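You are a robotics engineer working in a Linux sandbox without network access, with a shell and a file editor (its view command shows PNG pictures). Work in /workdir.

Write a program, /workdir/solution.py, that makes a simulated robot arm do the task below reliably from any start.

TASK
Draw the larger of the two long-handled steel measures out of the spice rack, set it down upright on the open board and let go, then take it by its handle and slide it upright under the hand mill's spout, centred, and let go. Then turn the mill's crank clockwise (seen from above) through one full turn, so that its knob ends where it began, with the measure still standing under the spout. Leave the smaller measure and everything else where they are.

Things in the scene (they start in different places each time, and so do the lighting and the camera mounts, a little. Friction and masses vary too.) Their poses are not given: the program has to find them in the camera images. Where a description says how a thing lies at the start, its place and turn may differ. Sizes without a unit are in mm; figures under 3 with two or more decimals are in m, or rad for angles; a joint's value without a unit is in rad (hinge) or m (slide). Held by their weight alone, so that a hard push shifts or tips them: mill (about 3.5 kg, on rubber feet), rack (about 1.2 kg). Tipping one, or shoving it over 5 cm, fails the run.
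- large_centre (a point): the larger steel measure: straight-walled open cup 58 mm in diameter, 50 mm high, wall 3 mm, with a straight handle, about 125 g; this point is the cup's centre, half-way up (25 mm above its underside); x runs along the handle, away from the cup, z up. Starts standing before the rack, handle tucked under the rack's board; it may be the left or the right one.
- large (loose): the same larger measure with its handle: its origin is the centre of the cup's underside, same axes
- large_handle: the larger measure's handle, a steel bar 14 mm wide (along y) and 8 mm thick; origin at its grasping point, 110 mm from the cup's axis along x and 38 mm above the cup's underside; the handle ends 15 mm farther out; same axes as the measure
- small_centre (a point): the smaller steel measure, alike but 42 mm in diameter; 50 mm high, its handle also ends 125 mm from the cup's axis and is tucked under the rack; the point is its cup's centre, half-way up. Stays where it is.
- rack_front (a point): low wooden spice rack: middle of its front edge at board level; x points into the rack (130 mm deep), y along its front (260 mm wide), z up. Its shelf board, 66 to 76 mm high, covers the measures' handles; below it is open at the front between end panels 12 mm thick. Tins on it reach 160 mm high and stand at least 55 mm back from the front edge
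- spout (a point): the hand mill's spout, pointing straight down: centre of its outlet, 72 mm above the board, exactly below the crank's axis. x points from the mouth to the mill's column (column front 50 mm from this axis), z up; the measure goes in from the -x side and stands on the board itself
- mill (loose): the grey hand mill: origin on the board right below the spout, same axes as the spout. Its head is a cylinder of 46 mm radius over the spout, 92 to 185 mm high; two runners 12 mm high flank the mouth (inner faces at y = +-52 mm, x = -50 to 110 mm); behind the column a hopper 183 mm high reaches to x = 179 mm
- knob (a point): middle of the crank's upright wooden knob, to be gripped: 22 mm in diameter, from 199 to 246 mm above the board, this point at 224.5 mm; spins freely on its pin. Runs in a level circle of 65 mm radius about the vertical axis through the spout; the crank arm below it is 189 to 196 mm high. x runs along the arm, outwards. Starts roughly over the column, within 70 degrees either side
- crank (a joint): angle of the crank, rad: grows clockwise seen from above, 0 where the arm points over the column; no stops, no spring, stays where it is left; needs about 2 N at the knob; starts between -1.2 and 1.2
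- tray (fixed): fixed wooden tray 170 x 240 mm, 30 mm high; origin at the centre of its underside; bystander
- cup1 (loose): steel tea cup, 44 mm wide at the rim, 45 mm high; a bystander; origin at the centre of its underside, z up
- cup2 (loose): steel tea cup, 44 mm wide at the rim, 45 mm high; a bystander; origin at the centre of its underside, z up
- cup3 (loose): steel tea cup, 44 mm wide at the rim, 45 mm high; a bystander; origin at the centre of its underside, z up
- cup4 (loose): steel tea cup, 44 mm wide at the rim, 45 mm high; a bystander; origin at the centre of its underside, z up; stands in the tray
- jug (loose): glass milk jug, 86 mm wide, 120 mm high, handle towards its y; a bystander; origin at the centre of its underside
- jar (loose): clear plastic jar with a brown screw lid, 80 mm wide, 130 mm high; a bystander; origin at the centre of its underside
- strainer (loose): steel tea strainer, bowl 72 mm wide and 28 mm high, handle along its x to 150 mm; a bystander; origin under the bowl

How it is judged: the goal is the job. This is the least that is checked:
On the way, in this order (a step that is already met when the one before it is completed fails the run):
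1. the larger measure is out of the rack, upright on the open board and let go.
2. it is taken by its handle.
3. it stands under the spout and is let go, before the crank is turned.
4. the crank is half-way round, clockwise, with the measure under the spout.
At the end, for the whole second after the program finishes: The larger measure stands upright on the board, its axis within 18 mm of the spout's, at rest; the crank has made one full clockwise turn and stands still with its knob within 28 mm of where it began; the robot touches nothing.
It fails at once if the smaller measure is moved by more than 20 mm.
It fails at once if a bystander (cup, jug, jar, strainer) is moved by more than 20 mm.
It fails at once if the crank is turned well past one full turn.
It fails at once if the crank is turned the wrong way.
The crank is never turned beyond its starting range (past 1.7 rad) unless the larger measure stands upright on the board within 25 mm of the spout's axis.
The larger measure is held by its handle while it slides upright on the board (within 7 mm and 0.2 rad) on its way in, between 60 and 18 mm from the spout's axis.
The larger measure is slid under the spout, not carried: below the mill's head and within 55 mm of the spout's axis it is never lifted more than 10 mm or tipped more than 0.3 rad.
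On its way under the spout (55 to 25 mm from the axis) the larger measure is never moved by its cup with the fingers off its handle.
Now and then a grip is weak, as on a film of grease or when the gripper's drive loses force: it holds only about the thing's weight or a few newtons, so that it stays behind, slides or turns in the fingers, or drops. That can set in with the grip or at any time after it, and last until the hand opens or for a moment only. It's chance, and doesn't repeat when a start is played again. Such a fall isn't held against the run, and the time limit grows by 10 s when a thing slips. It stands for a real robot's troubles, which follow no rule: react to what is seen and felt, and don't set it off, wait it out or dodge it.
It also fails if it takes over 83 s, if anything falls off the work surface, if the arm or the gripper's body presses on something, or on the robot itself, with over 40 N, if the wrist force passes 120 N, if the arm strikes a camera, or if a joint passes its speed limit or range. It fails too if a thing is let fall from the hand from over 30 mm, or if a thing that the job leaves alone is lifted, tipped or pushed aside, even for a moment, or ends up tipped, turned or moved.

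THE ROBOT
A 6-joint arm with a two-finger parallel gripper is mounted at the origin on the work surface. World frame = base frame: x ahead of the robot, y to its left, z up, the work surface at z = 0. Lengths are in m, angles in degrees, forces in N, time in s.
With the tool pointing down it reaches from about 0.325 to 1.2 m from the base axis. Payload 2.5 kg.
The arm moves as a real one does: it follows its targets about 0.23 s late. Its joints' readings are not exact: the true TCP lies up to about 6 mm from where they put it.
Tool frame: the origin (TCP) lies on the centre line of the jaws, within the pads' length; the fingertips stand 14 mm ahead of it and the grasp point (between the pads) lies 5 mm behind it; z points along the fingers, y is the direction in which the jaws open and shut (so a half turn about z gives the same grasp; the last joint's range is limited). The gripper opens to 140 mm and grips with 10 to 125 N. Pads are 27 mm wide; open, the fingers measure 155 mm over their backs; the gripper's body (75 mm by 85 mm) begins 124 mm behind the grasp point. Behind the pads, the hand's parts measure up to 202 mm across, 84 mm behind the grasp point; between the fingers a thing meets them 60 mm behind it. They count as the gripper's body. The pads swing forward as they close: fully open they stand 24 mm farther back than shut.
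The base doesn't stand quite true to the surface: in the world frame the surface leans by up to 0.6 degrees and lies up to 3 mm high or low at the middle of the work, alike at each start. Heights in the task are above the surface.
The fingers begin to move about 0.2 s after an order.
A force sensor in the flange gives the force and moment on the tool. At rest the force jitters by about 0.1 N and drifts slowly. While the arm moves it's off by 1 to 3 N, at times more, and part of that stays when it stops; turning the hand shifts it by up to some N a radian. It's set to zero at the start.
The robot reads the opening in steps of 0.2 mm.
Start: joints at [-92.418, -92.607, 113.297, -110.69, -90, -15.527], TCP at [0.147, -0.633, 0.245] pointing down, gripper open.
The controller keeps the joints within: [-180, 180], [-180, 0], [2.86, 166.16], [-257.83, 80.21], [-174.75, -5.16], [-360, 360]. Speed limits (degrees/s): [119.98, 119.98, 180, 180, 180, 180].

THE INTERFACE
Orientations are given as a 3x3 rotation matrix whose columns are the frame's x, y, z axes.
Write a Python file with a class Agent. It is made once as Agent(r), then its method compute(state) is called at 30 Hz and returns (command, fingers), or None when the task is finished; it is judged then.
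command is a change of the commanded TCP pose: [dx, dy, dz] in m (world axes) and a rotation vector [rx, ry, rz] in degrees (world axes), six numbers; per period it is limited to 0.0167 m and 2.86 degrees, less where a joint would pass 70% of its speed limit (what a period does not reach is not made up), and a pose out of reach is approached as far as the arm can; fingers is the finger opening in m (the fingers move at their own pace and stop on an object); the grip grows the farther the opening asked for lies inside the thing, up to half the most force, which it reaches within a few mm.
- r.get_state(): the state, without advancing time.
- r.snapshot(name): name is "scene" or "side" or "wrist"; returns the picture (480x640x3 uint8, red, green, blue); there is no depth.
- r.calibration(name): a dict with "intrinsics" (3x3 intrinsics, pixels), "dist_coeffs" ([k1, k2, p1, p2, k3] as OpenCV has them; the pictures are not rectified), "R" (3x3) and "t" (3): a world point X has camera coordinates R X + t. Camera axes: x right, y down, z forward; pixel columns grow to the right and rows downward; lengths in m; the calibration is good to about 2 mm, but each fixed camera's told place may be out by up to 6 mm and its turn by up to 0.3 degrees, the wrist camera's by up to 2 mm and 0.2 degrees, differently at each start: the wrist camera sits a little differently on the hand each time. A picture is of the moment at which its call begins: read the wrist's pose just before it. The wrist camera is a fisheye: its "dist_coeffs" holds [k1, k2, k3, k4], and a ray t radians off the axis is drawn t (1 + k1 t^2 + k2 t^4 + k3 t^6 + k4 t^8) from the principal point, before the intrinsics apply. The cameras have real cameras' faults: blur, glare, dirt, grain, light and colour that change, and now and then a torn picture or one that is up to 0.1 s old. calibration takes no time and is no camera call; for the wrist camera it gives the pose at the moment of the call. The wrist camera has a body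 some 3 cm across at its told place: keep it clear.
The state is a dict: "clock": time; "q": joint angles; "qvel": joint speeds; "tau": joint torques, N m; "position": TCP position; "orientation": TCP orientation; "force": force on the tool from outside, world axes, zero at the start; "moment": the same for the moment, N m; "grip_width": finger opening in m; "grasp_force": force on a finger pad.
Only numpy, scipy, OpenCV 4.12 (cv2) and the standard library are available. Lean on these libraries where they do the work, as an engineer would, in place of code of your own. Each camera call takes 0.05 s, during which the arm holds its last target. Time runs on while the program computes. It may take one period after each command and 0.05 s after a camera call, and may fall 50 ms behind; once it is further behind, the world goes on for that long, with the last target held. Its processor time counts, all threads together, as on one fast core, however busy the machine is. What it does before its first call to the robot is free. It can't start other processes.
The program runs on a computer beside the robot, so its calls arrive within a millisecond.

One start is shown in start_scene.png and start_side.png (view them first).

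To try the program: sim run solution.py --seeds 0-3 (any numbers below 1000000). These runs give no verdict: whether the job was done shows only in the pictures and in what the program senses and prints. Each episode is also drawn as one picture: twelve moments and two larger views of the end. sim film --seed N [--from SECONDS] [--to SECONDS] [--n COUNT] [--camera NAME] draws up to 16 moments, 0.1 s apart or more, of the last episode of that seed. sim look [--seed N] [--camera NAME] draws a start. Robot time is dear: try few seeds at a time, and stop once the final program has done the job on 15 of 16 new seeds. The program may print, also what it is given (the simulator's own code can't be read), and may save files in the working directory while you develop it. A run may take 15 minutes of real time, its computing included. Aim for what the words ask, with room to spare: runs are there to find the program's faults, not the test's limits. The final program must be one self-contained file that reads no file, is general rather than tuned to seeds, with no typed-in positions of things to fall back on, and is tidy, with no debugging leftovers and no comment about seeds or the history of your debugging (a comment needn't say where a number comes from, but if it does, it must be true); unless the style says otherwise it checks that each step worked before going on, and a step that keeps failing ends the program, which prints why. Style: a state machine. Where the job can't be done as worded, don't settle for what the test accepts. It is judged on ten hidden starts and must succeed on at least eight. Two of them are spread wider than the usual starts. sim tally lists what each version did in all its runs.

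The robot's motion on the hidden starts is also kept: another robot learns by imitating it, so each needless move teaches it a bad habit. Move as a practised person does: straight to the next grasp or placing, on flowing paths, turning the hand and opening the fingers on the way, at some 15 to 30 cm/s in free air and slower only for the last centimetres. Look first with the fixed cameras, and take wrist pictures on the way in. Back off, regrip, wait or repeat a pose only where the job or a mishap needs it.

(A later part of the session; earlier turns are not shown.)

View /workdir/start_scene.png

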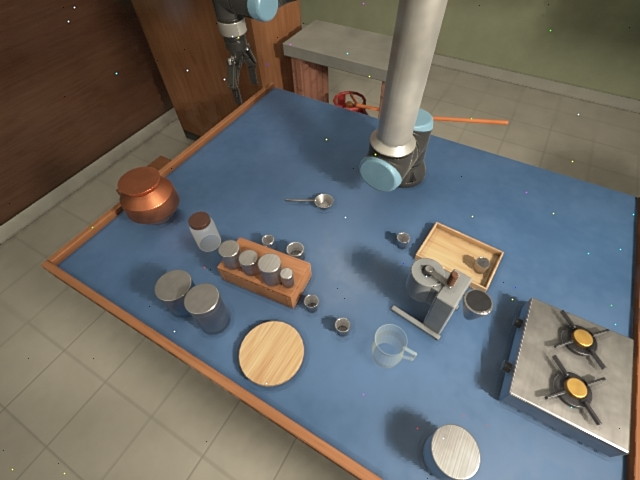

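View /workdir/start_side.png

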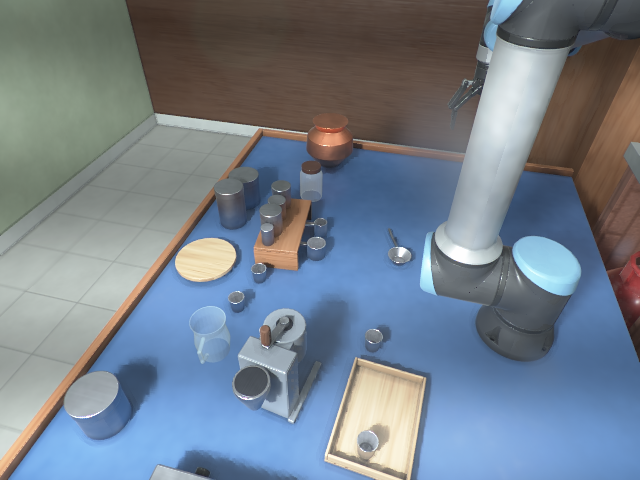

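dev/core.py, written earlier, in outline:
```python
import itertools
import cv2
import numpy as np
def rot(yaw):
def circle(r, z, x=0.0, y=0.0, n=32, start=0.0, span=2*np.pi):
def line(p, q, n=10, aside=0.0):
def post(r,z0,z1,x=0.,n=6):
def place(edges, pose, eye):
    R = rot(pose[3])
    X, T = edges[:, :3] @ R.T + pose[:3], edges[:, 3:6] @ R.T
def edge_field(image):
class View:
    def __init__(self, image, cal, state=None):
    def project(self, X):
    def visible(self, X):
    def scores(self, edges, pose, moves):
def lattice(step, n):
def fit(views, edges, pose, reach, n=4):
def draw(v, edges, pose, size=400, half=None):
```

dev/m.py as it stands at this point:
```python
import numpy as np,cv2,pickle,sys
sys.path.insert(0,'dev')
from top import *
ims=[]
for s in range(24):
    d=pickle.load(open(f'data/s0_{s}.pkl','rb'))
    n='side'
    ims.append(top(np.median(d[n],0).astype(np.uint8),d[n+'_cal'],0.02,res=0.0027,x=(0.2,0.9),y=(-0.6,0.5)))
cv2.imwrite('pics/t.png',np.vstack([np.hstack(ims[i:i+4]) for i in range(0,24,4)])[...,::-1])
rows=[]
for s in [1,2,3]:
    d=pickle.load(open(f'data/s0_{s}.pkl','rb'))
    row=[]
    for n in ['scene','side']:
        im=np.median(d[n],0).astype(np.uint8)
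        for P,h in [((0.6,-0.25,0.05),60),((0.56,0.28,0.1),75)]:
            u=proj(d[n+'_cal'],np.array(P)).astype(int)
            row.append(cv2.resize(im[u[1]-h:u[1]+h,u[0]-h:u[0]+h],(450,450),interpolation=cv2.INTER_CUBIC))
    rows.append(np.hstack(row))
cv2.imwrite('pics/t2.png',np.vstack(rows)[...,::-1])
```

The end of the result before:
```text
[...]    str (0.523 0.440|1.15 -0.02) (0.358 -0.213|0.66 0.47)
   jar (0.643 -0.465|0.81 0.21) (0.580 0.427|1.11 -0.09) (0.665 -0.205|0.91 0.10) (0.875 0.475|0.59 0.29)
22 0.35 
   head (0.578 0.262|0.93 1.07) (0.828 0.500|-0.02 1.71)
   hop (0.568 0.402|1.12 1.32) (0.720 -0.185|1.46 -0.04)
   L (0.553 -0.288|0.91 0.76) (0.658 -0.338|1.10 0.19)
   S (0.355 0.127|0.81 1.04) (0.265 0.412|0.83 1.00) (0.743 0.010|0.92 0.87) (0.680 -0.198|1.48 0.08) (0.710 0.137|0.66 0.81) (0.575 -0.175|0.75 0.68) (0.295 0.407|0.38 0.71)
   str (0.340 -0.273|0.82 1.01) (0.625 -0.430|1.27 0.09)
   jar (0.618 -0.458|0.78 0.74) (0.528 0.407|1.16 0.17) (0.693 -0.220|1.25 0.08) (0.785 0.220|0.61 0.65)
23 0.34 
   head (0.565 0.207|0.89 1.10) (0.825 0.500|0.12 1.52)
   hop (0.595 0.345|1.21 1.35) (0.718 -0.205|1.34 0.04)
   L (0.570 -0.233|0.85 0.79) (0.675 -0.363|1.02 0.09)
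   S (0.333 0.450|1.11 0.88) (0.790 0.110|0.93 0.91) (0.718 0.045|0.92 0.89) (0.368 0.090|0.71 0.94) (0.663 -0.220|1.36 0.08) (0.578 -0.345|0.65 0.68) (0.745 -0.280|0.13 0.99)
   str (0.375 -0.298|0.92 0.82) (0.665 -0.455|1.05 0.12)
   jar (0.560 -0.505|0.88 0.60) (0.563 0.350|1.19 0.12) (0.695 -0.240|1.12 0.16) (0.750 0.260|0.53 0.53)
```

```bash
cd /workdir; cat > dev/fg.py <<'E'
import sys,pickle; sys.path.insert(0,'dev')
from core import *
d=pickle.load(open('data/p1_5.pkl','rb')); P=[p for p in d['pics'] if p[0]=='wrist']
s0=pickle.load(open('data/s0_2.pkl','rb'))
L=[(s0['wrist'][0],s0['wrist_cal'],s0['state'])]+[(P[i][3],P[i][2],P[i][1]) for i in (17,21,31)]
o=[]
for im,c,st in L:
    v=View(im,c,st); ys=np.arange(-.12,.12,.0003); zs=np.arange(.03,-.15,-.0003)
    X=np.stack(np.broadcast_arrays(.0135,ys[None],zs[:,None]),-1)@st['orientation'].T+st['position']
    p=cv2.remap(im,v.project(X).astype(np.float32),None,cv2.INTER_CUBIC)
    p=(255*(p/255)**.7).astype(np.uint8)
    for a in np.arange(-.14,.121,.02):
        i=int(round((.03-a)/.0003)); j=int(round((a+.12)/.0003))
        if 0<=i<p.shape[0]: p[i,::5]=(255,0,0); cv2.putText(p,'%d'%round(a*1000),(0,i),0,0.4,(255,255,0))
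        if 0<=j<p.shape[1]: p[::5,j]=(255,0,0); cv2.putText(p,'%d'%round(a*1000),(j,10),0,0.4,(255,255,0))
    o.append(p); print(st['grip_width'])
save([o[:2],o[2:]])
E
python3 dev/fg.py
```

View /workdir/pics/t.png

```text
0.139913
0.08995700000000001
0.040001
0.0
```

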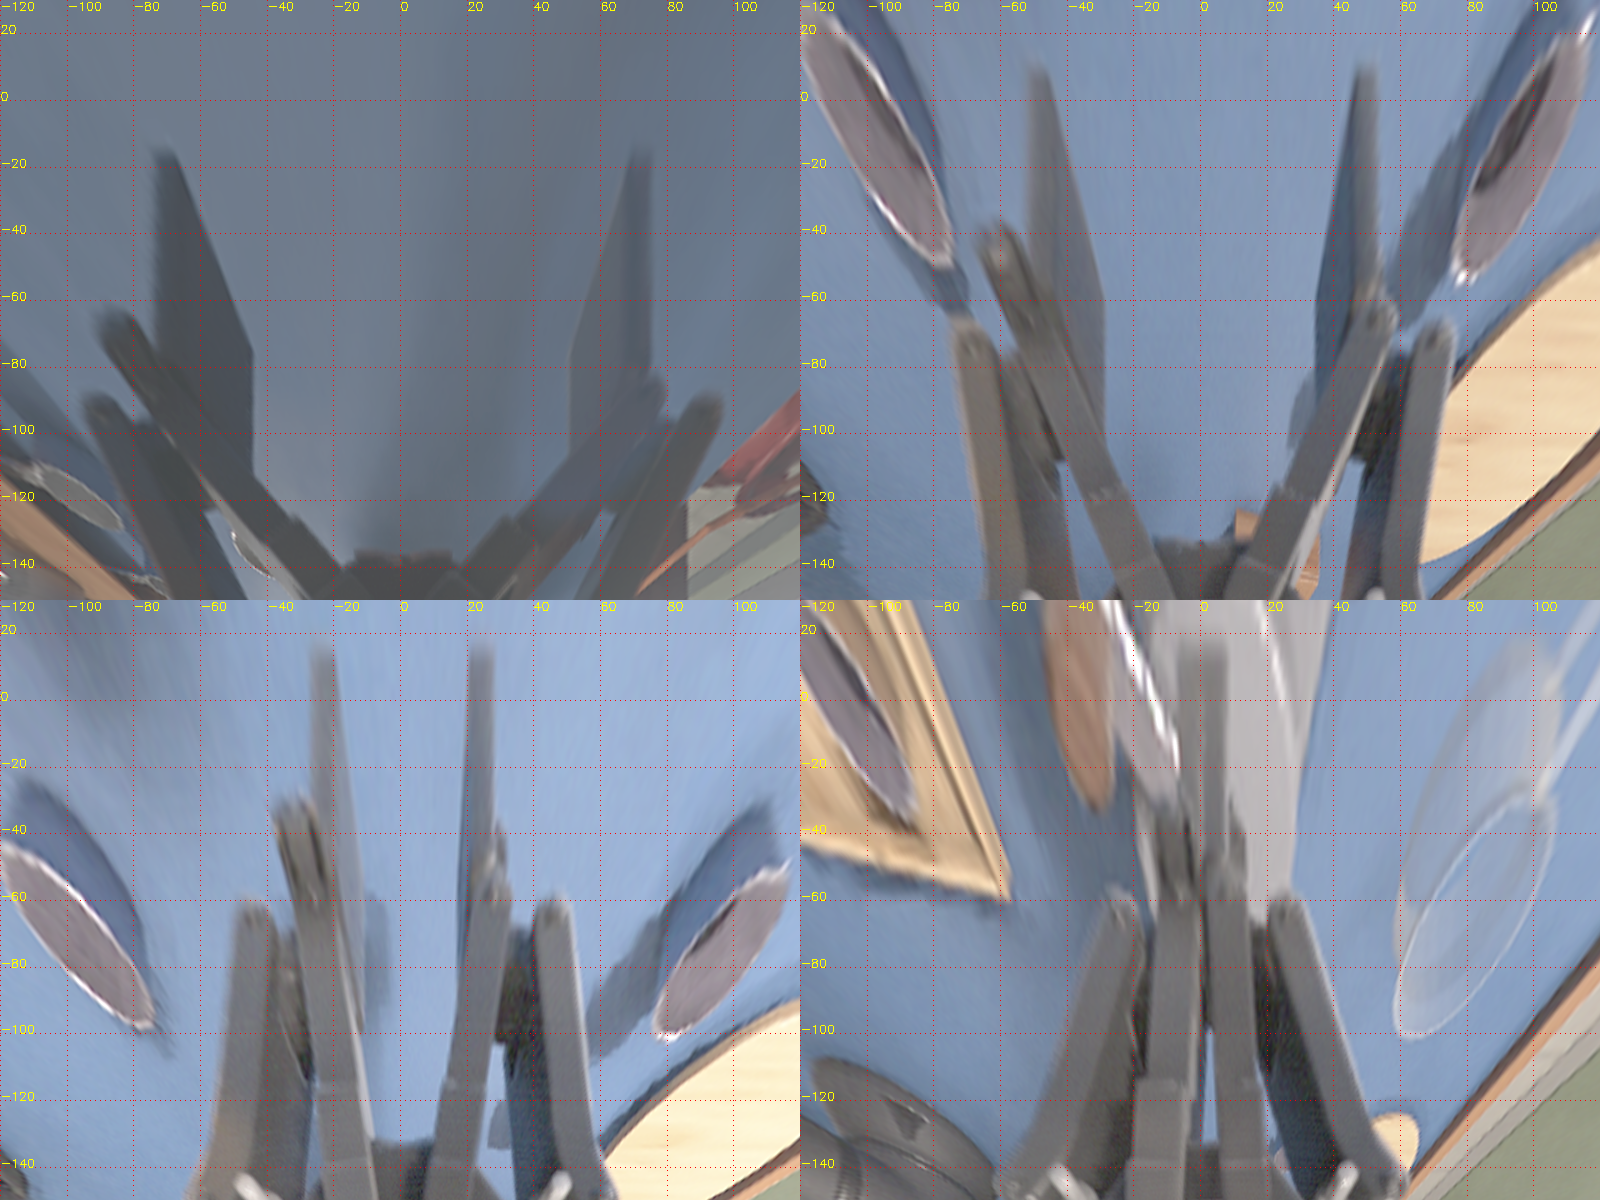

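```bash
cd /workdir; cat > solution.py <<'E'
"""Draw the larger measure out of the rack, slide it under the mill's spout, turn the crank once.

Things are found by matching outline models to the edges in the pictures: first in the two fixed
cameras, then more exactly in the wrist camera. The hand always points down, so every pose, of the
hand or of a thing, is (x, y, z, yaw). Agent is a state machine whose states are generators: each
yields one command per period and returns the next state.
"""
import itertools

import cv2
import numpy as np
from scipy import ndimage
from scipy.interpolate import BSpline
from scipy.optimize import least_squares

# Sizes of the things (m).
CUP_RADIUS, SMALL_RADIUS, CUP_HEIGHT = 0.029, 0.021, 0.050
HANDLE_WIDTH, HANDLE_GRASP, HANDLE_END = 0.014, 0.110, 0.125
KNOB_WIDTH, CRANK_RADIUS = 0.022, 0.065

# How they are handled (m).
MEASURE_GRASP_HEIGHT, KNOB_GRASP_HEIGHT = 0.031, 0.229
CUP_OPENING, HANDLE_OPENING, KNOB_OPENING = 0.084, 0.046, 0.056
SQUEEZE, KNOB_SQUEEZE = 0.006, 0.002
CARRY_LIFT = 0.010          # low, so that a measure that slips stays upright
SET_DOWN_DISTANCE = 0.140   # from the spout's axis
MARGIN = 0.024              # clearance that paths try to keep

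# Motion.
PERIOD = 1 / 30
MAX_STEP, MAX_TURN = 0.016, np.radians(2.7)   # per period
ARM_DELAY, ARM_LAG = 0.10, 0.135              # the arm follows as a delay and a first-order lag (s)
TURN_LEVER = 0.2                              # path length that a radian of yaw counts for
ACCELERATION = 0.55
BUMP_FORCE = 18.0
MAX_TRIES = 4


class Failure(Exception):
    """The job cannot go on."""


class Mishap(Exception):
    """A move must be broken off: the thing slipped, or the hand met something."""


# ---------------------------------------------------------------- poses and curves

def wrap(angle):
    return (angle + np.pi) % (2 * np.pi) - np.pi


def heading(yaw):
    return np.array([np.cos(yaw), np.sin(yaw)])


def compose(frame, pose):
    """World pose(s) of what has the given pose(s) in the frame(s)."""
    x, y, z, yaw = np.moveaxis(np.asarray(frame, float), -1, 0)
    u, v, w, turn = np.moveaxis(np.asarray(pose, float), -1, 0)
    c, s = np.cos(yaw), np.sin(yaw)
    return np.stack([x + c * u - s * v, y + s * u + c * v, z + w, yaw + turn], -1)


def relative(frame, pose):
    """A world pose as seen from the frame."""
    offset = compose([0, 0, 0, -frame[3]], np.asarray(pose, float) - frame * [1, 1, 1, 0])
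    return np.r_[offset[:3], wrap(offset[3])]


def raised(pose, dz):
    return np.asarray(pose, float) + [0, 0, dz, 0]


def spline(points, samples=200):
    """Smooth curve from the first of the control points to the last."""
    degree = min(3, len(points) - 1)
    knots = np.r_[[0] * degree, np.linspace(0, 1, len(points) - degree + 1), [1] * degree]
    return BSpline(knots, np.array(points, float), degree)(np.linspace(0, 1, samples))


def arc_length(path):
    steps = np.linalg.norm(np.diff(path, axis=0) * [1, 1, 1, TURN_LEVER], axis=1)
    return np.r_[0, np.cumsum(steps + 1e-9)]


def timetable(path, speed, end_speed):
    """Times, poses and velocities along a path, from rest to rest, slower over the last 2 cm."""
    along = arc_length(path)
    left = along[-1] - along
    braking = 2 * ACCELERATION
    limit = np.sqrt(np.min([np.full_like(along, speed ** 2), braking * along, braking * left,
                            end_speed ** 2 + braking * np.maximum(left - 0.02, 0)], axis=0))
    reached = np.r_[0, np.cumsum(2 * np.diff(along) / (limit[1:] + limit[:-1]))]
    times = np.arange(0, reached[-1] + 0.25, 0.01)
    progress = ndimage.gaussian_filter1d(np.interp(times - 0.12, reached, along), 6, truncate=2)
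    poses = np.column_stack([np.interp(progress, along, column) for column in path.T])
    return times, poses, np.gradient(poses, times, axis=0)


# ---------------------------------------------------------------- solids and clearance
# A solid is an upright rounded box: (x, y, yaw, half length, half width, radius, bottom, top).
# A moving part is an upright cylinder: (x, y, radius, bottom, top).

def box(x0, x1, y0, y1, z0, z1):
    return [(x0 + x1) / 2, (y0 + y1) / 2, 0, (x1 - x0) / 2, (y1 - y0) / 2, 0, z0, z1]


def drum(radius, z0, z1, x=0.0):
    return [x, 0, 0, 0, 0, radius, z0, z1]


RACK_SOLIDS = [box(0, 0.13, -0.13, 0.13, 0.066, 0.076), box(0.055, 0.13, -0.13, 0.13, 0.076, 0.16),
               box(0, 0.13, 0.118, 0.13, 0, 0.076), box(0, 0.13, -0.13, -0.118, 0, 0.076)]
MILL_SOLIDS = [drum(0.046, 0.092, 0.185), box(0.05, 0.105, -0.055, 0.055, 0, 0.186),
               drum(0.037, 0.12, 0.186, 0.142), box(-0.05, 0.11, 0.052, 0.066, 0, 0.012),
               box(-0.05, 0.11, -0.066, -0.052, 0, 0.012)]
SMALL_SOLIDS = [drum(SMALL_RADIUS, 0, CUP_HEIGHT), box(0, HANDLE_END, -0.012, 0.012, 0.034, 0.042)]
STRAINER_SOLIDS = [drum(0.036, 0, 0.03), box(0, 0.15, -0.008, 0.008, 0, 0.035)]
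MEASURE_PARTS = np.array([[0, 0, CUP_RADIUS, 0, CUP_HEIGHT]]
                         + [[x, 0, 0.008, 0.034, 0.042] for x in np.linspace(0.045, 0.119, 5)])


def placed(solids, pose):
    solids = np.array(solids, float)
    solids[:, :3] = compose(pose, np.insert(solids[:, :3], 2, 0, axis=1))[:, [0, 1, 3]]
    return solids


def hand_parts(opening):
    """Pads, finger links, knuckles, body and wrist camera, about the TCP."""
    half = opening / 2
    side = [[-0.007, half + 0.003, 0.007, -0.014, 0.06], [0.007, half + 0.003, 0.007, -0.014, 0.06],
            [0, half + 0.014, 0.019, 0.055, 0.15], [0, 0.048, 0.02, 0.13, 0.2]]
    return np.vstack([side, np.array(side) * [1, -1, 1, 1, 1],
                      [0, 0, 0.043, 0.125, 0.3], [0.071, -0.008, 0.02, 0.19, 0.24]])


def plan_distance(xy, solids):
    """Signed distance, seen from above, from each point to each solid."""
    dx, dy = xy[..., 0] - solids[:, 0], xy[..., 1] - solids[:, 1]
    c, s = np.cos(solids[:, 2]), np.sin(solids[:, 2])
    return corner_distance(np.abs(c * dx + s * dy) - solids[:, 3],
                           np.abs(c * dy - s * dx) - solids[:, 4]) - solids[:, 5]


def corner_distance(a, b):
    return np.sqrt(np.maximum(a, 0) ** 2 + np.maximum(b, 0) ** 2) + np.minimum(np.maximum(a, b), 0)


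def clearance(parts, poses, solids):
    """Distance from each part, at each pose, to the nearest solid."""
    at = compose(np.atleast_2d(poses)[:, None], np.c_[parts[:, :2], np.zeros((len(parts), 2))])
    across = plan_distance(at[:, :, None], solids) - parts[:, 2:3]
    z = at[..., 2:3]
    upright = np.maximum(solids[:, 6] - z - parts[:, 4:5], z + parts[:, 3:4] - solids[:, 7])
    return corner_distance(across, upright).min(-1)


# ---------------------------------------------------------------- outline models
# An outline is a list of edge samples: (point, tangent, sideways offset for a silhouette).

def circle(radius, z, n, x=0.0, start=0.0, span=2 * np.pi):
    angle = start + (np.arange(n) + 0.5) * span / n
    c, s = np.cos(angle), np.sin(angle)
    return np.c_[x + radius * c, radius * s, np.full(n, z), -s, c, np.zeros((n, 2))]


def line(p, q, n, aside=0.0):
    p, step = np.array(p, float), np.subtract(q, p)
    return np.c_[p + (np.arange(n)[:, None] + 0.5) / n * step,
                 np.tile(step / np.linalg.norm(step), (n, 1)), np.full(n, aside)]


def bar(x0, x1, half_width, z, n):
    return np.vstack([line((x0, y, z), (x1, y, z), n) for y in (-half_width, half_width)])


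def across(x, half_width, z, n):
    return line((x, -half_width, z), (x, half_width, z), n)


MILL = np.vstack([circle(0.046, 0.185, 40, start=0.6, span=2 * np.pi - 1.2),     # head
                  circle(0.019, 0.186, 12, start=1.5, span=3.3),                 # bearing
                  circle(0.0105, 0.1995, 12), circle(0.031, 0.1865, 24, 0.142),  # axle, hopper's lid
                  bar(0.053, 0.103, 0.053, 0.186, 8), across(0.053, 0.053, 0.186, 14),
                  across(0.103, 0.053, 0.186, 14),                               # column
                  bar(-0.05, -0.01, 0.052, 0.012, 4), bar(-0.05, -0.01, 0.065, 0.012, 4)])
KNOB = np.vstack([circle(0.0105, 0.2455, 14, CRANK_RADIUS)]
                 + [line((CRANK_RADIUS, 0, 0.203), (CRANK_RADIUS, 0, 0.24), 9, side)
                    for side in (-KNOB_WIDTH / 2, KNOB_WIDTH / 2)])
CRANK = np.vstack([KNOB, bar(0.015, 0.055, 0.0085, 0.196, 8)])
RACK = np.vstack([across(0, 0.13, 0.076, 40), bar(0, 0.13, 0.13, 0.076, 14)])
MEASURE = np.vstack([circle(CUP_RADIUS, CUP_HEIGHT, 28), circle(CUP_RADIUS - 0.003, CUP_HEIGHT, 28),
                     bar(0.032, 0.124, HANDLE_WIDTH / 2, 0.042, 26),
                     across(HANDLE_END, 0.006, 0.042, 6)])
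STRAINER_HANDLE = bar(0.045, 0.145, 0.004, 0.028, 16)


# ---------------------------------------------------------------- vision

def edge_field(image):
    """Edge strength against local contrast, as a vector at twice the gradient's angle."""
    gx = cv2.Sobel(image, cv2.CV_32F, 1, 0, scale=1 / 8)
    gy = cv2.Sobel(image, cv2.CV_32F, 0, 1, scale=1 / 8)
    xx, yy, xy = (cv2.transform(v, np.ones((1, 3))) for v in (gx * gx, gy * gy, gx * gy))
    size = np.sqrt(xx + yy) + 1e-3
    norm = size * (cv2.GaussianBlur(size, (0, 0), 2.5) + 1.5 * np.median(size[::8, ::8]) + 1.0)
    return cv2.GaussianBlur(cv2.merge([(xx - yy) / norm, 2 * xy / norm]), (0, 0), 0.6)


class View:
    """A picture with its calibration; a wrist picture also has the robot's state."""

    def __init__(self, image, calibration, state=None):
        self.image, self.calibration, self.state = image.astype(np.float32), calibration, state
        self.eye = -calibration["R"].T @ calibration["t"]
        self.field = edge_field(self.image)

    def project(self, points):
        cal = self.calibration
        rays, k = points @ cal["R"].T + cal["t"], cal["dist_coeffs"]
        if len(k) == 4:
            off_axis = np.hypot(rays[..., 0], rays[..., 1]) + 1e-9
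            angle = np.arctan2(off_axis, rays[..., 2])
            flat = rays[..., :2] * (angle * np.polyval([*k[::-1], 1], angle ** 2) / off_axis)[..., None]
        else:
            flat = rays[..., :2] / rays[..., 2:]
            if np.any(k):
                flat = cv2.projectPoints(rays.reshape(-1, 3), np.zeros(3), np.zeros(3), np.eye(3),
                                         k)[0].reshape(flat.shape)
        return flat * np.diag(cal["intrinsics"])[:2] + cal["intrinsics"][:2, 2]

    def visible(self, points, solids=None):
        """Which points are in the picture and hidden neither by the solids nor by the gripper."""
        pixels = self.project(points)
        seen = ((pixels > 3) & (pixels < np.array(self.image.shape[1::-1]) - 4)).all(1)
        if solids is not None:
            rays = (self.eye - points)[:, None]
            for share in (0, 0.33, 0.67, 1):
                rise = solids[:, 6] + share * (solids[:, 7] - solids[:, 6]) - points[:, 2:]
                crossing = points[:, None] + (rise / rays[..., 2])[..., None] * rays
                seen &= ~((plan_distance(crossing, solids) < 0.002) & (rise > 0.01)).any(1)
        if self.state is not None:
            axes, tcp = self.state["orientation"], self.state["position"]
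            half = self.state["grip_width"] / 2
            eye, rays = (self.eye - tcp) @ axes, (points - self.eye) @ axes
            for face in (-0.014, 0.0, 0.014):
                share = (face - eye[0]) / (rays[:, 0] + 1e-9)
                y, z = np.abs(eye[1] + share * rays[:, 1]), eye[2] + share * rays[:, 2]
                inner = np.interp(z, [-0.13, -0.09], [min(0.015, half - 0.002), half - 0.002])
                outer = np.interp(z, [-0.14, -0.055, -0.03], [0.075, half + 0.034, half + 0.01])
                finger = (z < 0.016) & (y < outer) & ((y > inner) | (z < -0.125))
                seen &= ~(finger & (share > 0) & (share < 1))
        return seen

    def scores(self, outline, pose, moves, solids=None):
        """Mean edge support of the outline for each small move away from the pose."""
        points = compose(pose, np.c_[outline[:, :3], np.zeros(len(outline))])[:, :3]
        tangents = compose([0, 0, 0, pose[3]], outline[:, 3:])[:, :3]
        side = np.cross(tangents, points - self.eye)
        points += outline[:, 6:] * side / (np.linalg.norm(side, axis=1, keepdims=True) + 1e-9)
        seen = self.visible(points, solids)
        if seen.sum() < 8:
            return np.zeros(len(moves))
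        points, tangents = points[seen], tangents[seen]
        pixels = self.project(points)
        nudges = np.stack(np.broadcast_arrays(*np.eye(3), np.cross([0, 0, 1], points - pose[:3]), tangents))
        slopes = (self.project(points + 1e-4 * nudges) - pixels) / 1e-4
        angle = 2 * np.arctan2(slopes[4, :, 1], slopes[4, :, 0])
        moved = (pixels.ravel() + moves @ slopes[:4].reshape(4, -1)).reshape(len(moves), -1, 2)
        edges = cv2.remap(self.field, moved.astype(np.float32), None, cv2.INTER_LINEAR)
        expected = -np.c_[np.cos(angle), np.sin(angle)].ravel().astype(np.float32)
        return edges.reshape(len(moves), -1) @ expected / len(points)


def lattice(step, n):
    return np.array(list(itertools.product(*[np.arange(-n, n + 1) * s if s else [0.0] for s in step])))


def fit(views, outline, pose, reach, solids=None, n=4):
    """Best pose, and its support, within the reach (x, y, z, yaw) of the given one."""
    pose, step = np.array(pose, float), np.array(reach) / n
    moves = lattice(step, n)
    for _ in range(8):
        support = np.mean([view.scores(outline, pose, moves, solids) for view in views], axis=0)
        pose += moves[support.argmax()]
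        step *= 0.65
        moves = lattice(step, 1)
    return pose, float(support.max())


def sweep(views, outline, pose, turns, reach=0.0, solids=None, step=0.003):
    """Coarse search over the turns and a square of positions: best pose and its support."""
    moves = lattice([step, step, 0, 0], round(reach / step))
    starts = np.add(pose, np.outer(turns, [0, 0, 0, 1]))
    support = np.array([np.mean([view.scores(outline, start, moves, solids) for view in views], axis=0)
                        for start in starts])
    turn, move = np.unravel_index(support.argmax(), support.shape)
    return starts[turn] + moves[move], float(support.max())


def find_rings(views, radius, z, count, solids=None):
    """Level circles anywhere in the arm's work area: (pose, support), best first.

    The views must agree, but one from which the solids hide the place has no say.
    """
    cell = 0.0025
    grid = np.stack(np.broadcast_arrays(np.arange(0.2, 1.0, cell), np.arange(-0.7, 0.7, cell)[:, None], z), -1)
    offsets = np.arange(-22, 23) * cell
    ring = np.exp(-0.5 * ((np.hypot(offsets[:, None], offsets) - radius) / 0.0015) ** 2)
    kernel = ring / ring.sum() * np.exp(2j * np.arctan2(offsets[:, None], offsets))
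    maps = []
    for view in views:
        field = edge_field(cv2.remap(view.image, view.project(grid).astype(np.float32), None,
                                     cv2.INTER_LINEAR, borderMode=cv2.BORDER_REPLICATE))
        match = cv2.filter2D(field[..., 0], -1, kernel.real) + cv2.filter2D(field[..., 1], -1, kernel.imag)
        maps.append(cv2.GaussianBlur(cv2.dilate(match, np.ones((3, 3))), (0, 0), 1))
    maps = np.maximum(maps, 0.05)
    total = np.sqrt(maps).sum(0)
    rows, columns = np.nonzero(total == cv2.dilate(total, np.ones((13, 13))))
    found = []
    for k in np.argsort(-total[rows, columns])[:40]:
        centre, votes = grid[rows[k], columns[k]], maps[:, rows[k], columns[k]]
        rim = centre + circle(radius, 0, 12)[:, :3]
        votes = votes[[view.visible(rim, solids).mean() > 0.6 for view in views]]
        if len(votes) and (solids is None or plan_distance(centre, solids).min() > radius / 2):
            found.append((np.r_[centre[:2], 0, 0], float(np.prod(votes) ** (1 / len(votes)))))
    return sorted(found, key=lambda ring: -ring[1])[:count]


def find_mill(views):
    """The mill, from its head and its hopper's lid."""
    fits = []
    for (head, _), (lid, _) in itertools.product(find_rings(views, 0.046, 0.185, 5),
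                                                 find_rings(views, 0.031, 0.1865, 5)):
        dx, dy = (lid - head)[:2]
        if abs(np.hypot(dx, dy) - 0.142) < 0.012:
            start = head + [0, 0, 0, np.arctan2(dy, dx)]
            poses, supports = zip(*[fit([view], MILL, start, (0.012, 0.012, 0, 0.08), n=6) for view in views])
            fits.append((np.mean(poses, axis=0), np.mean(supports)))
    return max(fits, key=lambda found: found[1], default=(None, 0.0))


def find_rack(views):
    """A large and a small rim side by side before a shelf: (rack, large, small), support."""
    fits = []
    for (large, a), (small, b) in itertools.product(find_rings(views, 0.0275, CUP_HEIGHT, 8),
                                                    find_rings(views, 0.0195, CUP_HEIGHT, 14)):
        dx, dy = (large - small)[:2]
        if min(a, b) < 0.2 or not 0.07 < np.hypot(dx, dy) < 0.17:
            continue
        middle, yaw = (large + small) / 2, np.arctan2(dx, -dy)
        if heading(yaw) @ middle[:2] < 0:      # the rack opens towards the robot
            yaw = wrap(yaw + np.pi)
        start = compose(middle + [0, 0, 0, yaw], [0.058, 0, 0, 0])
        rack, support = sweep(views, RACK, start, np.arange(-0.36, 0.37, 0.04), 0.036, step=0.004)
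        fits.append(((rack, large, small), (a + b + support) / 3))
    if not fits:
        return None, 0.0
    (rack, large, small), support = max(fits, key=lambda found: found[1])
    rack = np.mean([fit([view], RACK, rack, (0.006, 0.006, 0, 0.04))[0] for view in views], axis=0)
    large[3] = small[3] = rack[3]
    return (rack, large, small), support


def find_bystanders(views, known):
    """Solids of the tea cups, jar, jug and strainer."""
    solids = [np.empty((0, 8))]
    for rim, z, count, radius in ((0.0205, 0.045, 5, 0.023), (0.035, 0.13, 2, 0.042), (0.041, 0.12, 1, 0.06)):
        solids += [placed([drum(radius, 0, z)], pose)
                   for pose, support in find_rings(views, rim, z, count, known) if support > 0.42]
    for bowl, _ in find_rings(views, 0.035, 0.028, 1, np.vstack([known, *solids])):
        pose, _ = sweep(views, STRAINER_HANDLE, bowl, np.arange(0, 2 * np.pi, 0.04), 0.003)
        solids.append(placed(STRAINER_SOLIDS, pose))
    return np.vstack(solids)


# ---------------------------------------------------------------- planning

def cup_grasp(turn):
    """The hand's pose on the cup, in the measure's frame, with the camera away from the handle."""
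    return np.array([0, 0, MEASURE_GRASP_HEIGHT, np.pi + turn])


HANDLE_HOLD = np.array([HANDLE_GRASP, 0, MEASURE_GRASP_HEIGHT, np.pi])


def choose_cup_grasp(measure, solids):
    """Jaws square to the handle, or turned as little as keeps the open hand clear."""
    turns = np.radians(np.arange(-45, 46, 5))
    poses = compose(measure, [cup_grasp(turn) for turn in turns])
    room = clearance(hand_parts(CUP_OPENING), poses, solids).min(1)
    return cup_grasp(turns[np.argmax(np.minimum(room, 0.016) - 0.003 * np.abs(turns))])


def slide_path(measure, mill, samples=200):
    """The measure's way to the spout, passing between the runners along the mill's axis."""
    at = relative(mill, measure)
    route = spline([at, at * [0.55, 0.15, 1, 1], at * [0, 0, 1, 1]], samples)
    return compose(mill, route) + [0, 0, 0, measure[3] - mill[3] - at[3]]


def plan_carry(measure, grasp, rack, mill, solids):
    """The measure's path out of the rack to a free place before the mill, handle away from it.

    The place also leaves room for taking the handle and for the slide. The path stays just above
    the board, and rises over things only when there is no way round them.
    """
    everything = np.vstack([solids, placed(MILL_SOLIDS, mill)])
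    holding, taking = hand_parts(2 * CUP_RADIUS), hand_parts(HANDLE_OPENING)
    goal = compose(mill, [-SET_DOWN_DISTANCE, 0, 0, np.pi])
    goal[2:] = CARRY_LIFT, measure[3] + wrap(goal[3] - measure[3])
    start = np.r_[measure[:2], CARRY_LIFT, measure[3]]
    tip = relative(rack, compose(measure, [HANDLE_END, 0, 0, 0]))
    draw = max(tip[0] + MARGIN, 0) if abs(tip[1]) < 0.13 else 0
    out = start - draw * np.r_[heading(rack[3]), 0, 0]
    guess = np.vstack([start, (start + out) / 2, np.linspace(out, goal, 6)])
    basis = spline(np.eye(len(guess)), 36)
    scale = np.array([1, 1, 1, 0.1])

    def gaps(points):
        path, end = basis @ points, points[-1] * [1, 1, 0, 1]
        slide = slide_path(end, mill, 6)
        return np.r_[clearance(MEASURE_PARTS, path[2:], everything).ravel(),
                     clearance(holding, compose(path[2:], grasp), everything).ravel(),
                     clearance(hand_parts(CUP_OPENING), compose(end, [grasp, cup_grasp(0) + [0.05, 0, 0, 0]]),
                               everything).ravel(),
                     clearance(MEASURE_PARTS, slide, solids).ravel(),
                     clearance(taking, compose(slide, HANDLE_HOLD), solids).ravel()]

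    def optimise(first, free):
        def unpack(values):
            points = first.copy()
            points[free] = values
            return points

        def cost(values):
            points = unpack(values)
            miss = relative(goal, points[-1])
            return np.r_[4 * np.maximum(MARGIN - gaps(points), 0), (np.diff(points, 2, axis=0) * scale).ravel(),
                         0.6 * (np.diff(points, axis=0) * scale).ravel(), miss * [4, 3, 0, 0.15],
                         0.5 * (points[:, 2] - CARRY_LIFT), 10 * np.minimum(points[:, 2] - CARRY_LIFT, 0)]

        points = unpack(least_squares(cost, first[free], x_scale=np.resize(1 / scale, first.shape)[free],
                                      max_nfev=16, ftol=1e-3).x)
        return points, gaps(points).min()

    free = np.ones(guess.shape, bool)
    free[0] = free[:, 2] = False
    points, room = optimise(guess, free)
    if room < 0.010:
        free[2:-1, 2] = True
        guess[3:-1, 2] = CUP_HEIGHT + MARGIN
        points, room = max((points, room), optimise(guess, free), key=lambda plan: plan[1])
    return spline(points), room
E
cat > dev/t1.py <<'E'
import sys,pickle,time; sys.path.insert(0,'.')
from solution import *
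import solution as S
def drawsol(im,solids,f,col):
    for s in solids:
        r=((s[0],s[1]),(2*(s[3]+s[5]),2*(s[4]+s[5])),np.degrees(s[2]))
        if s[5]>0: cv2.circle(im,f(s[:2]),int(s[5]/.002),col,1)
        else: cv2.polylines(im,[np.array([f(p) for p in cv2.boxPoints(r)])],True,col,1)
def picture(v,solids,path,grasp):
    X=np.stack(np.broadcast_arrays(np.arange(.85,.25,-.002)[:,None],np.arange(.45,-.55,-.002)[None],0.05),-1)
    im=cv2.remap(v.image,v.project(X).astype(np.float32),None,1); im=(255*(im/255)**.7).astype(np.uint8)
    f=lambda p:(int(round((.45-p[1])/.002)),int(round((.85-p[0])/.002)))
    drawsol(im,solids,f,(255,255,0))
    for p in path[np.r_[0:200:15,199]]:
        col=(0,255,0) if p[2]<.015 else (255,0,255)
        cv2.circle(im,f(p),14,col,1); cv2.line(im,f(p),f(compose(p,[.125,0,0,0])),col,1)
        cv2.line(im,f(compose(compose(p,grasp),[0,.037,0,0])),f(compose(compose(p,grasp),[0,-.037,0,0])),(255,0,0),1)
    return im
if __name__=='__main__':
  ims=[]; R={}
  for s in range(24):
    d=pickle.load(open(f'data/s0_{s}.pkl','rb')); t=time.process_time()
    V=[View(np.mean(d[n][:2],0),d[n+'_cal']) for n in ['scene','side']]
    mill,a=find_mill(V); (rack,L,Sm),b=find_rack(V)
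    sol=np.vstack([placed(RACK_SOLIDS,rack),placed(SMALL_SOLIDS,Sm)])
    by=find_bystanders(V,np.vstack([sol,placed(MILL_SOLIDS,mill),placed([drum(.029,0,.05)],L)])); sol=np.vstack([sol,by]); t1=time.process_time()
    g=choose_cup_grasp(L,sol); path,room=plan_carry(L,g,rack,mill,sol); t2=time.process_time()
    R[s]=(mill,rack,L,Sm,by)
    print(s,'%.2f %.2f'%(a,b),np.round(relative(rack,L)[:2],3),np.round(relative(rack,Sm)[:2],3),len(by),'turn',round(np.degrees(g[3]-np.pi)),'room %.3f'%room,'zmax %.3f'%path[:,2].max(),np.round(relative(mill,path[-1]),3),'%.2f %.2f'%(t1-t,t2-t1))
    ims.append(picture(V[1],np.vstack([sol,placed(MILL_SOLIDS,mill)]),path,g))
  pickle.dump(R,open('data/layouts.pkl','wb'))
  cv2.imwrite('pics/t.png',np.vstack([np.hstack(ims[i:i+4]) for i in range(0,24,4)])[...,::-1])
E
OMP_NUM_THREADS=1 OPENBLAS_NUM_THREADS=1 python3 dev/t1.py
```

View /workdir/pics/t.png

```text
0 1.07 0.64 [-0.048 -0.052] [-0.041  0.058] 10 turn 0 room 0.014 zmax 0.010 [-0.148 -0.015  0.01  -2.912] 0.78 0.15
1 0.99 0.77 [-0.051  0.055] [-0.045 -0.057] 10 turn 0 room 0.014 zmax 0.010 [-1.41e-01  2.00e-03  1.00e-02 -3.14e+00] 0.85 0.14
2 1.17 0.74 [-0.045 -0.056] [-0.045  0.057] 10 turn 0 room 0.014 zmax 0.010 [-1.420e-01  1.000e-03  1.000e-02 -3.127e+00] 0.73 0.24
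3 1.09 0.83 [-0.045 -0.05 ] [-0.05   0.056] 10 turn 0 room 0.014 zmax 0.010 [-0.138  0.007  0.01   2.898] 0.73 0.30
4 1.02 0.69 [-0.044  0.059] [-0.042 -0.05 ] 9 turn 0 room 0.014 zmax 0.010 [-0.141  0.007  0.01   2.893] 0.82 0.23
5 0.96 0.78 [-0.043  0.055] [-0.041 -0.052] 10 turn 0 room 0.014 zmax 0.010 [-1.410e-01  1.000e-03  1.000e-02 -3.131e+00] 0.75 0.18
6 1.02 0.75 [-0.049  0.049] [-0.044 -0.054] 10 turn 0 room 0.014 zmax 0.010 [-1.420e-01  1.000e-03  1.000e-02  3.136e+00] 0.77 0.22
7 1.23 0.73 [-0.045  0.051] [-0.044 -0.052] 10 turn 0 room 0.014 zmax 0.010 [-1.410e-01  2.000e-03  1.000e-02 -3.132e+00] 0.78 0.10
8 1.13 0.68 [-0.047  0.051] [-0.05  -0.051] 10 turn 0 room 0.014 zmax 0.010 [-1.41e-01  1.00e-03  1.00e-02 -3.13e+00] 0.76 0.16
9 1.14 0.89 [-0.042 -0.052] [-0.047  0.051] 10 turn 0 room 0.014 zmax 0.010 [-0.138  0.004  0.01   3.067] 0.84 0.33
10 1.12 0.70 [-0.044 -0.051] [-0.042  0.059] 10 turn 0 room 0.014 zmax 0.010 [-1.410e-01  1.000e-03  1.000e-02 -3.126e+00] 0.93 0.16
11 1.17 0.78 [-0.045 -0.057] [-0.046  0.05 ] 10 turn 35 room 0.014 zmax 0.010 [-0.142 -0.011  0.01  -2.998] 0.74 0.27
12 1.19 0.95 [-0.048 -0.06 ] [-0.044  0.046] 10 turn 0 room 0.014 zmax 0.010 [-1.420e-01  1.000e-03  1.000e-02 -3.132e+00] 0.87 0.34
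13 1.24 0.98 [-0.047 -0.056] [-0.042  0.05 ] 10 turn 0 room 0.011 zmax 0.010 [-0.119  0.021  0.01   2.61 ] 0.82 0.30
14 0.98 0.74 [-0.045 -0.056] [-0.046  0.054] 10 turn 0 room 0.014 zmax 0.010 [-1.370e-01  2.000e-03  1.000e-02 -3.052e+00] 0.86 0.29
15 1.12 0.86 [-0.044 -0.06 ] [-0.044  0.055] 10 turn 0 room 0.014 zmax 0.010 [-0.141  0.     0.01  -3.122] 0.80 0.12
16 1.10 0.63 [-0.042 -0.052] [-0.044  0.055] 10 turn 0 room 0.014 zmax 0.010 [-1.410e-01  2.000e-03  1.000e-02 -3.133e+00] 0.85 0.27
17 1.05 0.58 [-0.044 -0.051] [-0.052  0.052] 9 turn 0 room 0.014 zmax 0.010 [-1.420e-01  2.000e-03  1.000e-02  3.133e+00] 0.77 0.27
18 1.02 0.84 [-0.048  0.05 ] [-0.042 -0.054] 9 turn 0 room 0.014 zmax 0.010 [-1.410e-01  1.000e-03  1.000e-02 -3.123e+00] 0.72 0.13
19 1.17 0.69 [-0.041  0.061] [-0.045 -0.05 ] 10 turn 0 room 0.014 zmax 0.010 [-1.410e-01  1.000e-03  1.000e-02 -3.131e+00] 0.74 0.21
20 1.15 0.77 [-0.047  0.055] [-0.05 -0.06] 10 turn 0 room 0.014 zmax 0.010 [-1.410e-01  2.000e-03  1.000e-02 -3.141e+00] 0.86 0.24
21 0.95 0.58 [-0.045 -0.052] [-0.042  0.049] 10 turn 0 room 0.014 zmax 0.010 [-0.142  0.     0.01  -3.124] 0.74 0.28
22 1.14 0.89 [-0.047 -0.06 ] [-0.045  0.06 ] 10 turn 0 room 0.014 zmax 0.010 [-1.410e-01  2.000e-03  1.000e-02 -3.137e+00] 0.75 0.20
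23 1.13 0.80 [-0.046  0.053] [-0.045 -0.055] 10 turn 40 room 0.014 zmax 0.010 [-1.410e-01  1.000e-03  1.000e-02 -3.122e+00] 0.84 0.22
```

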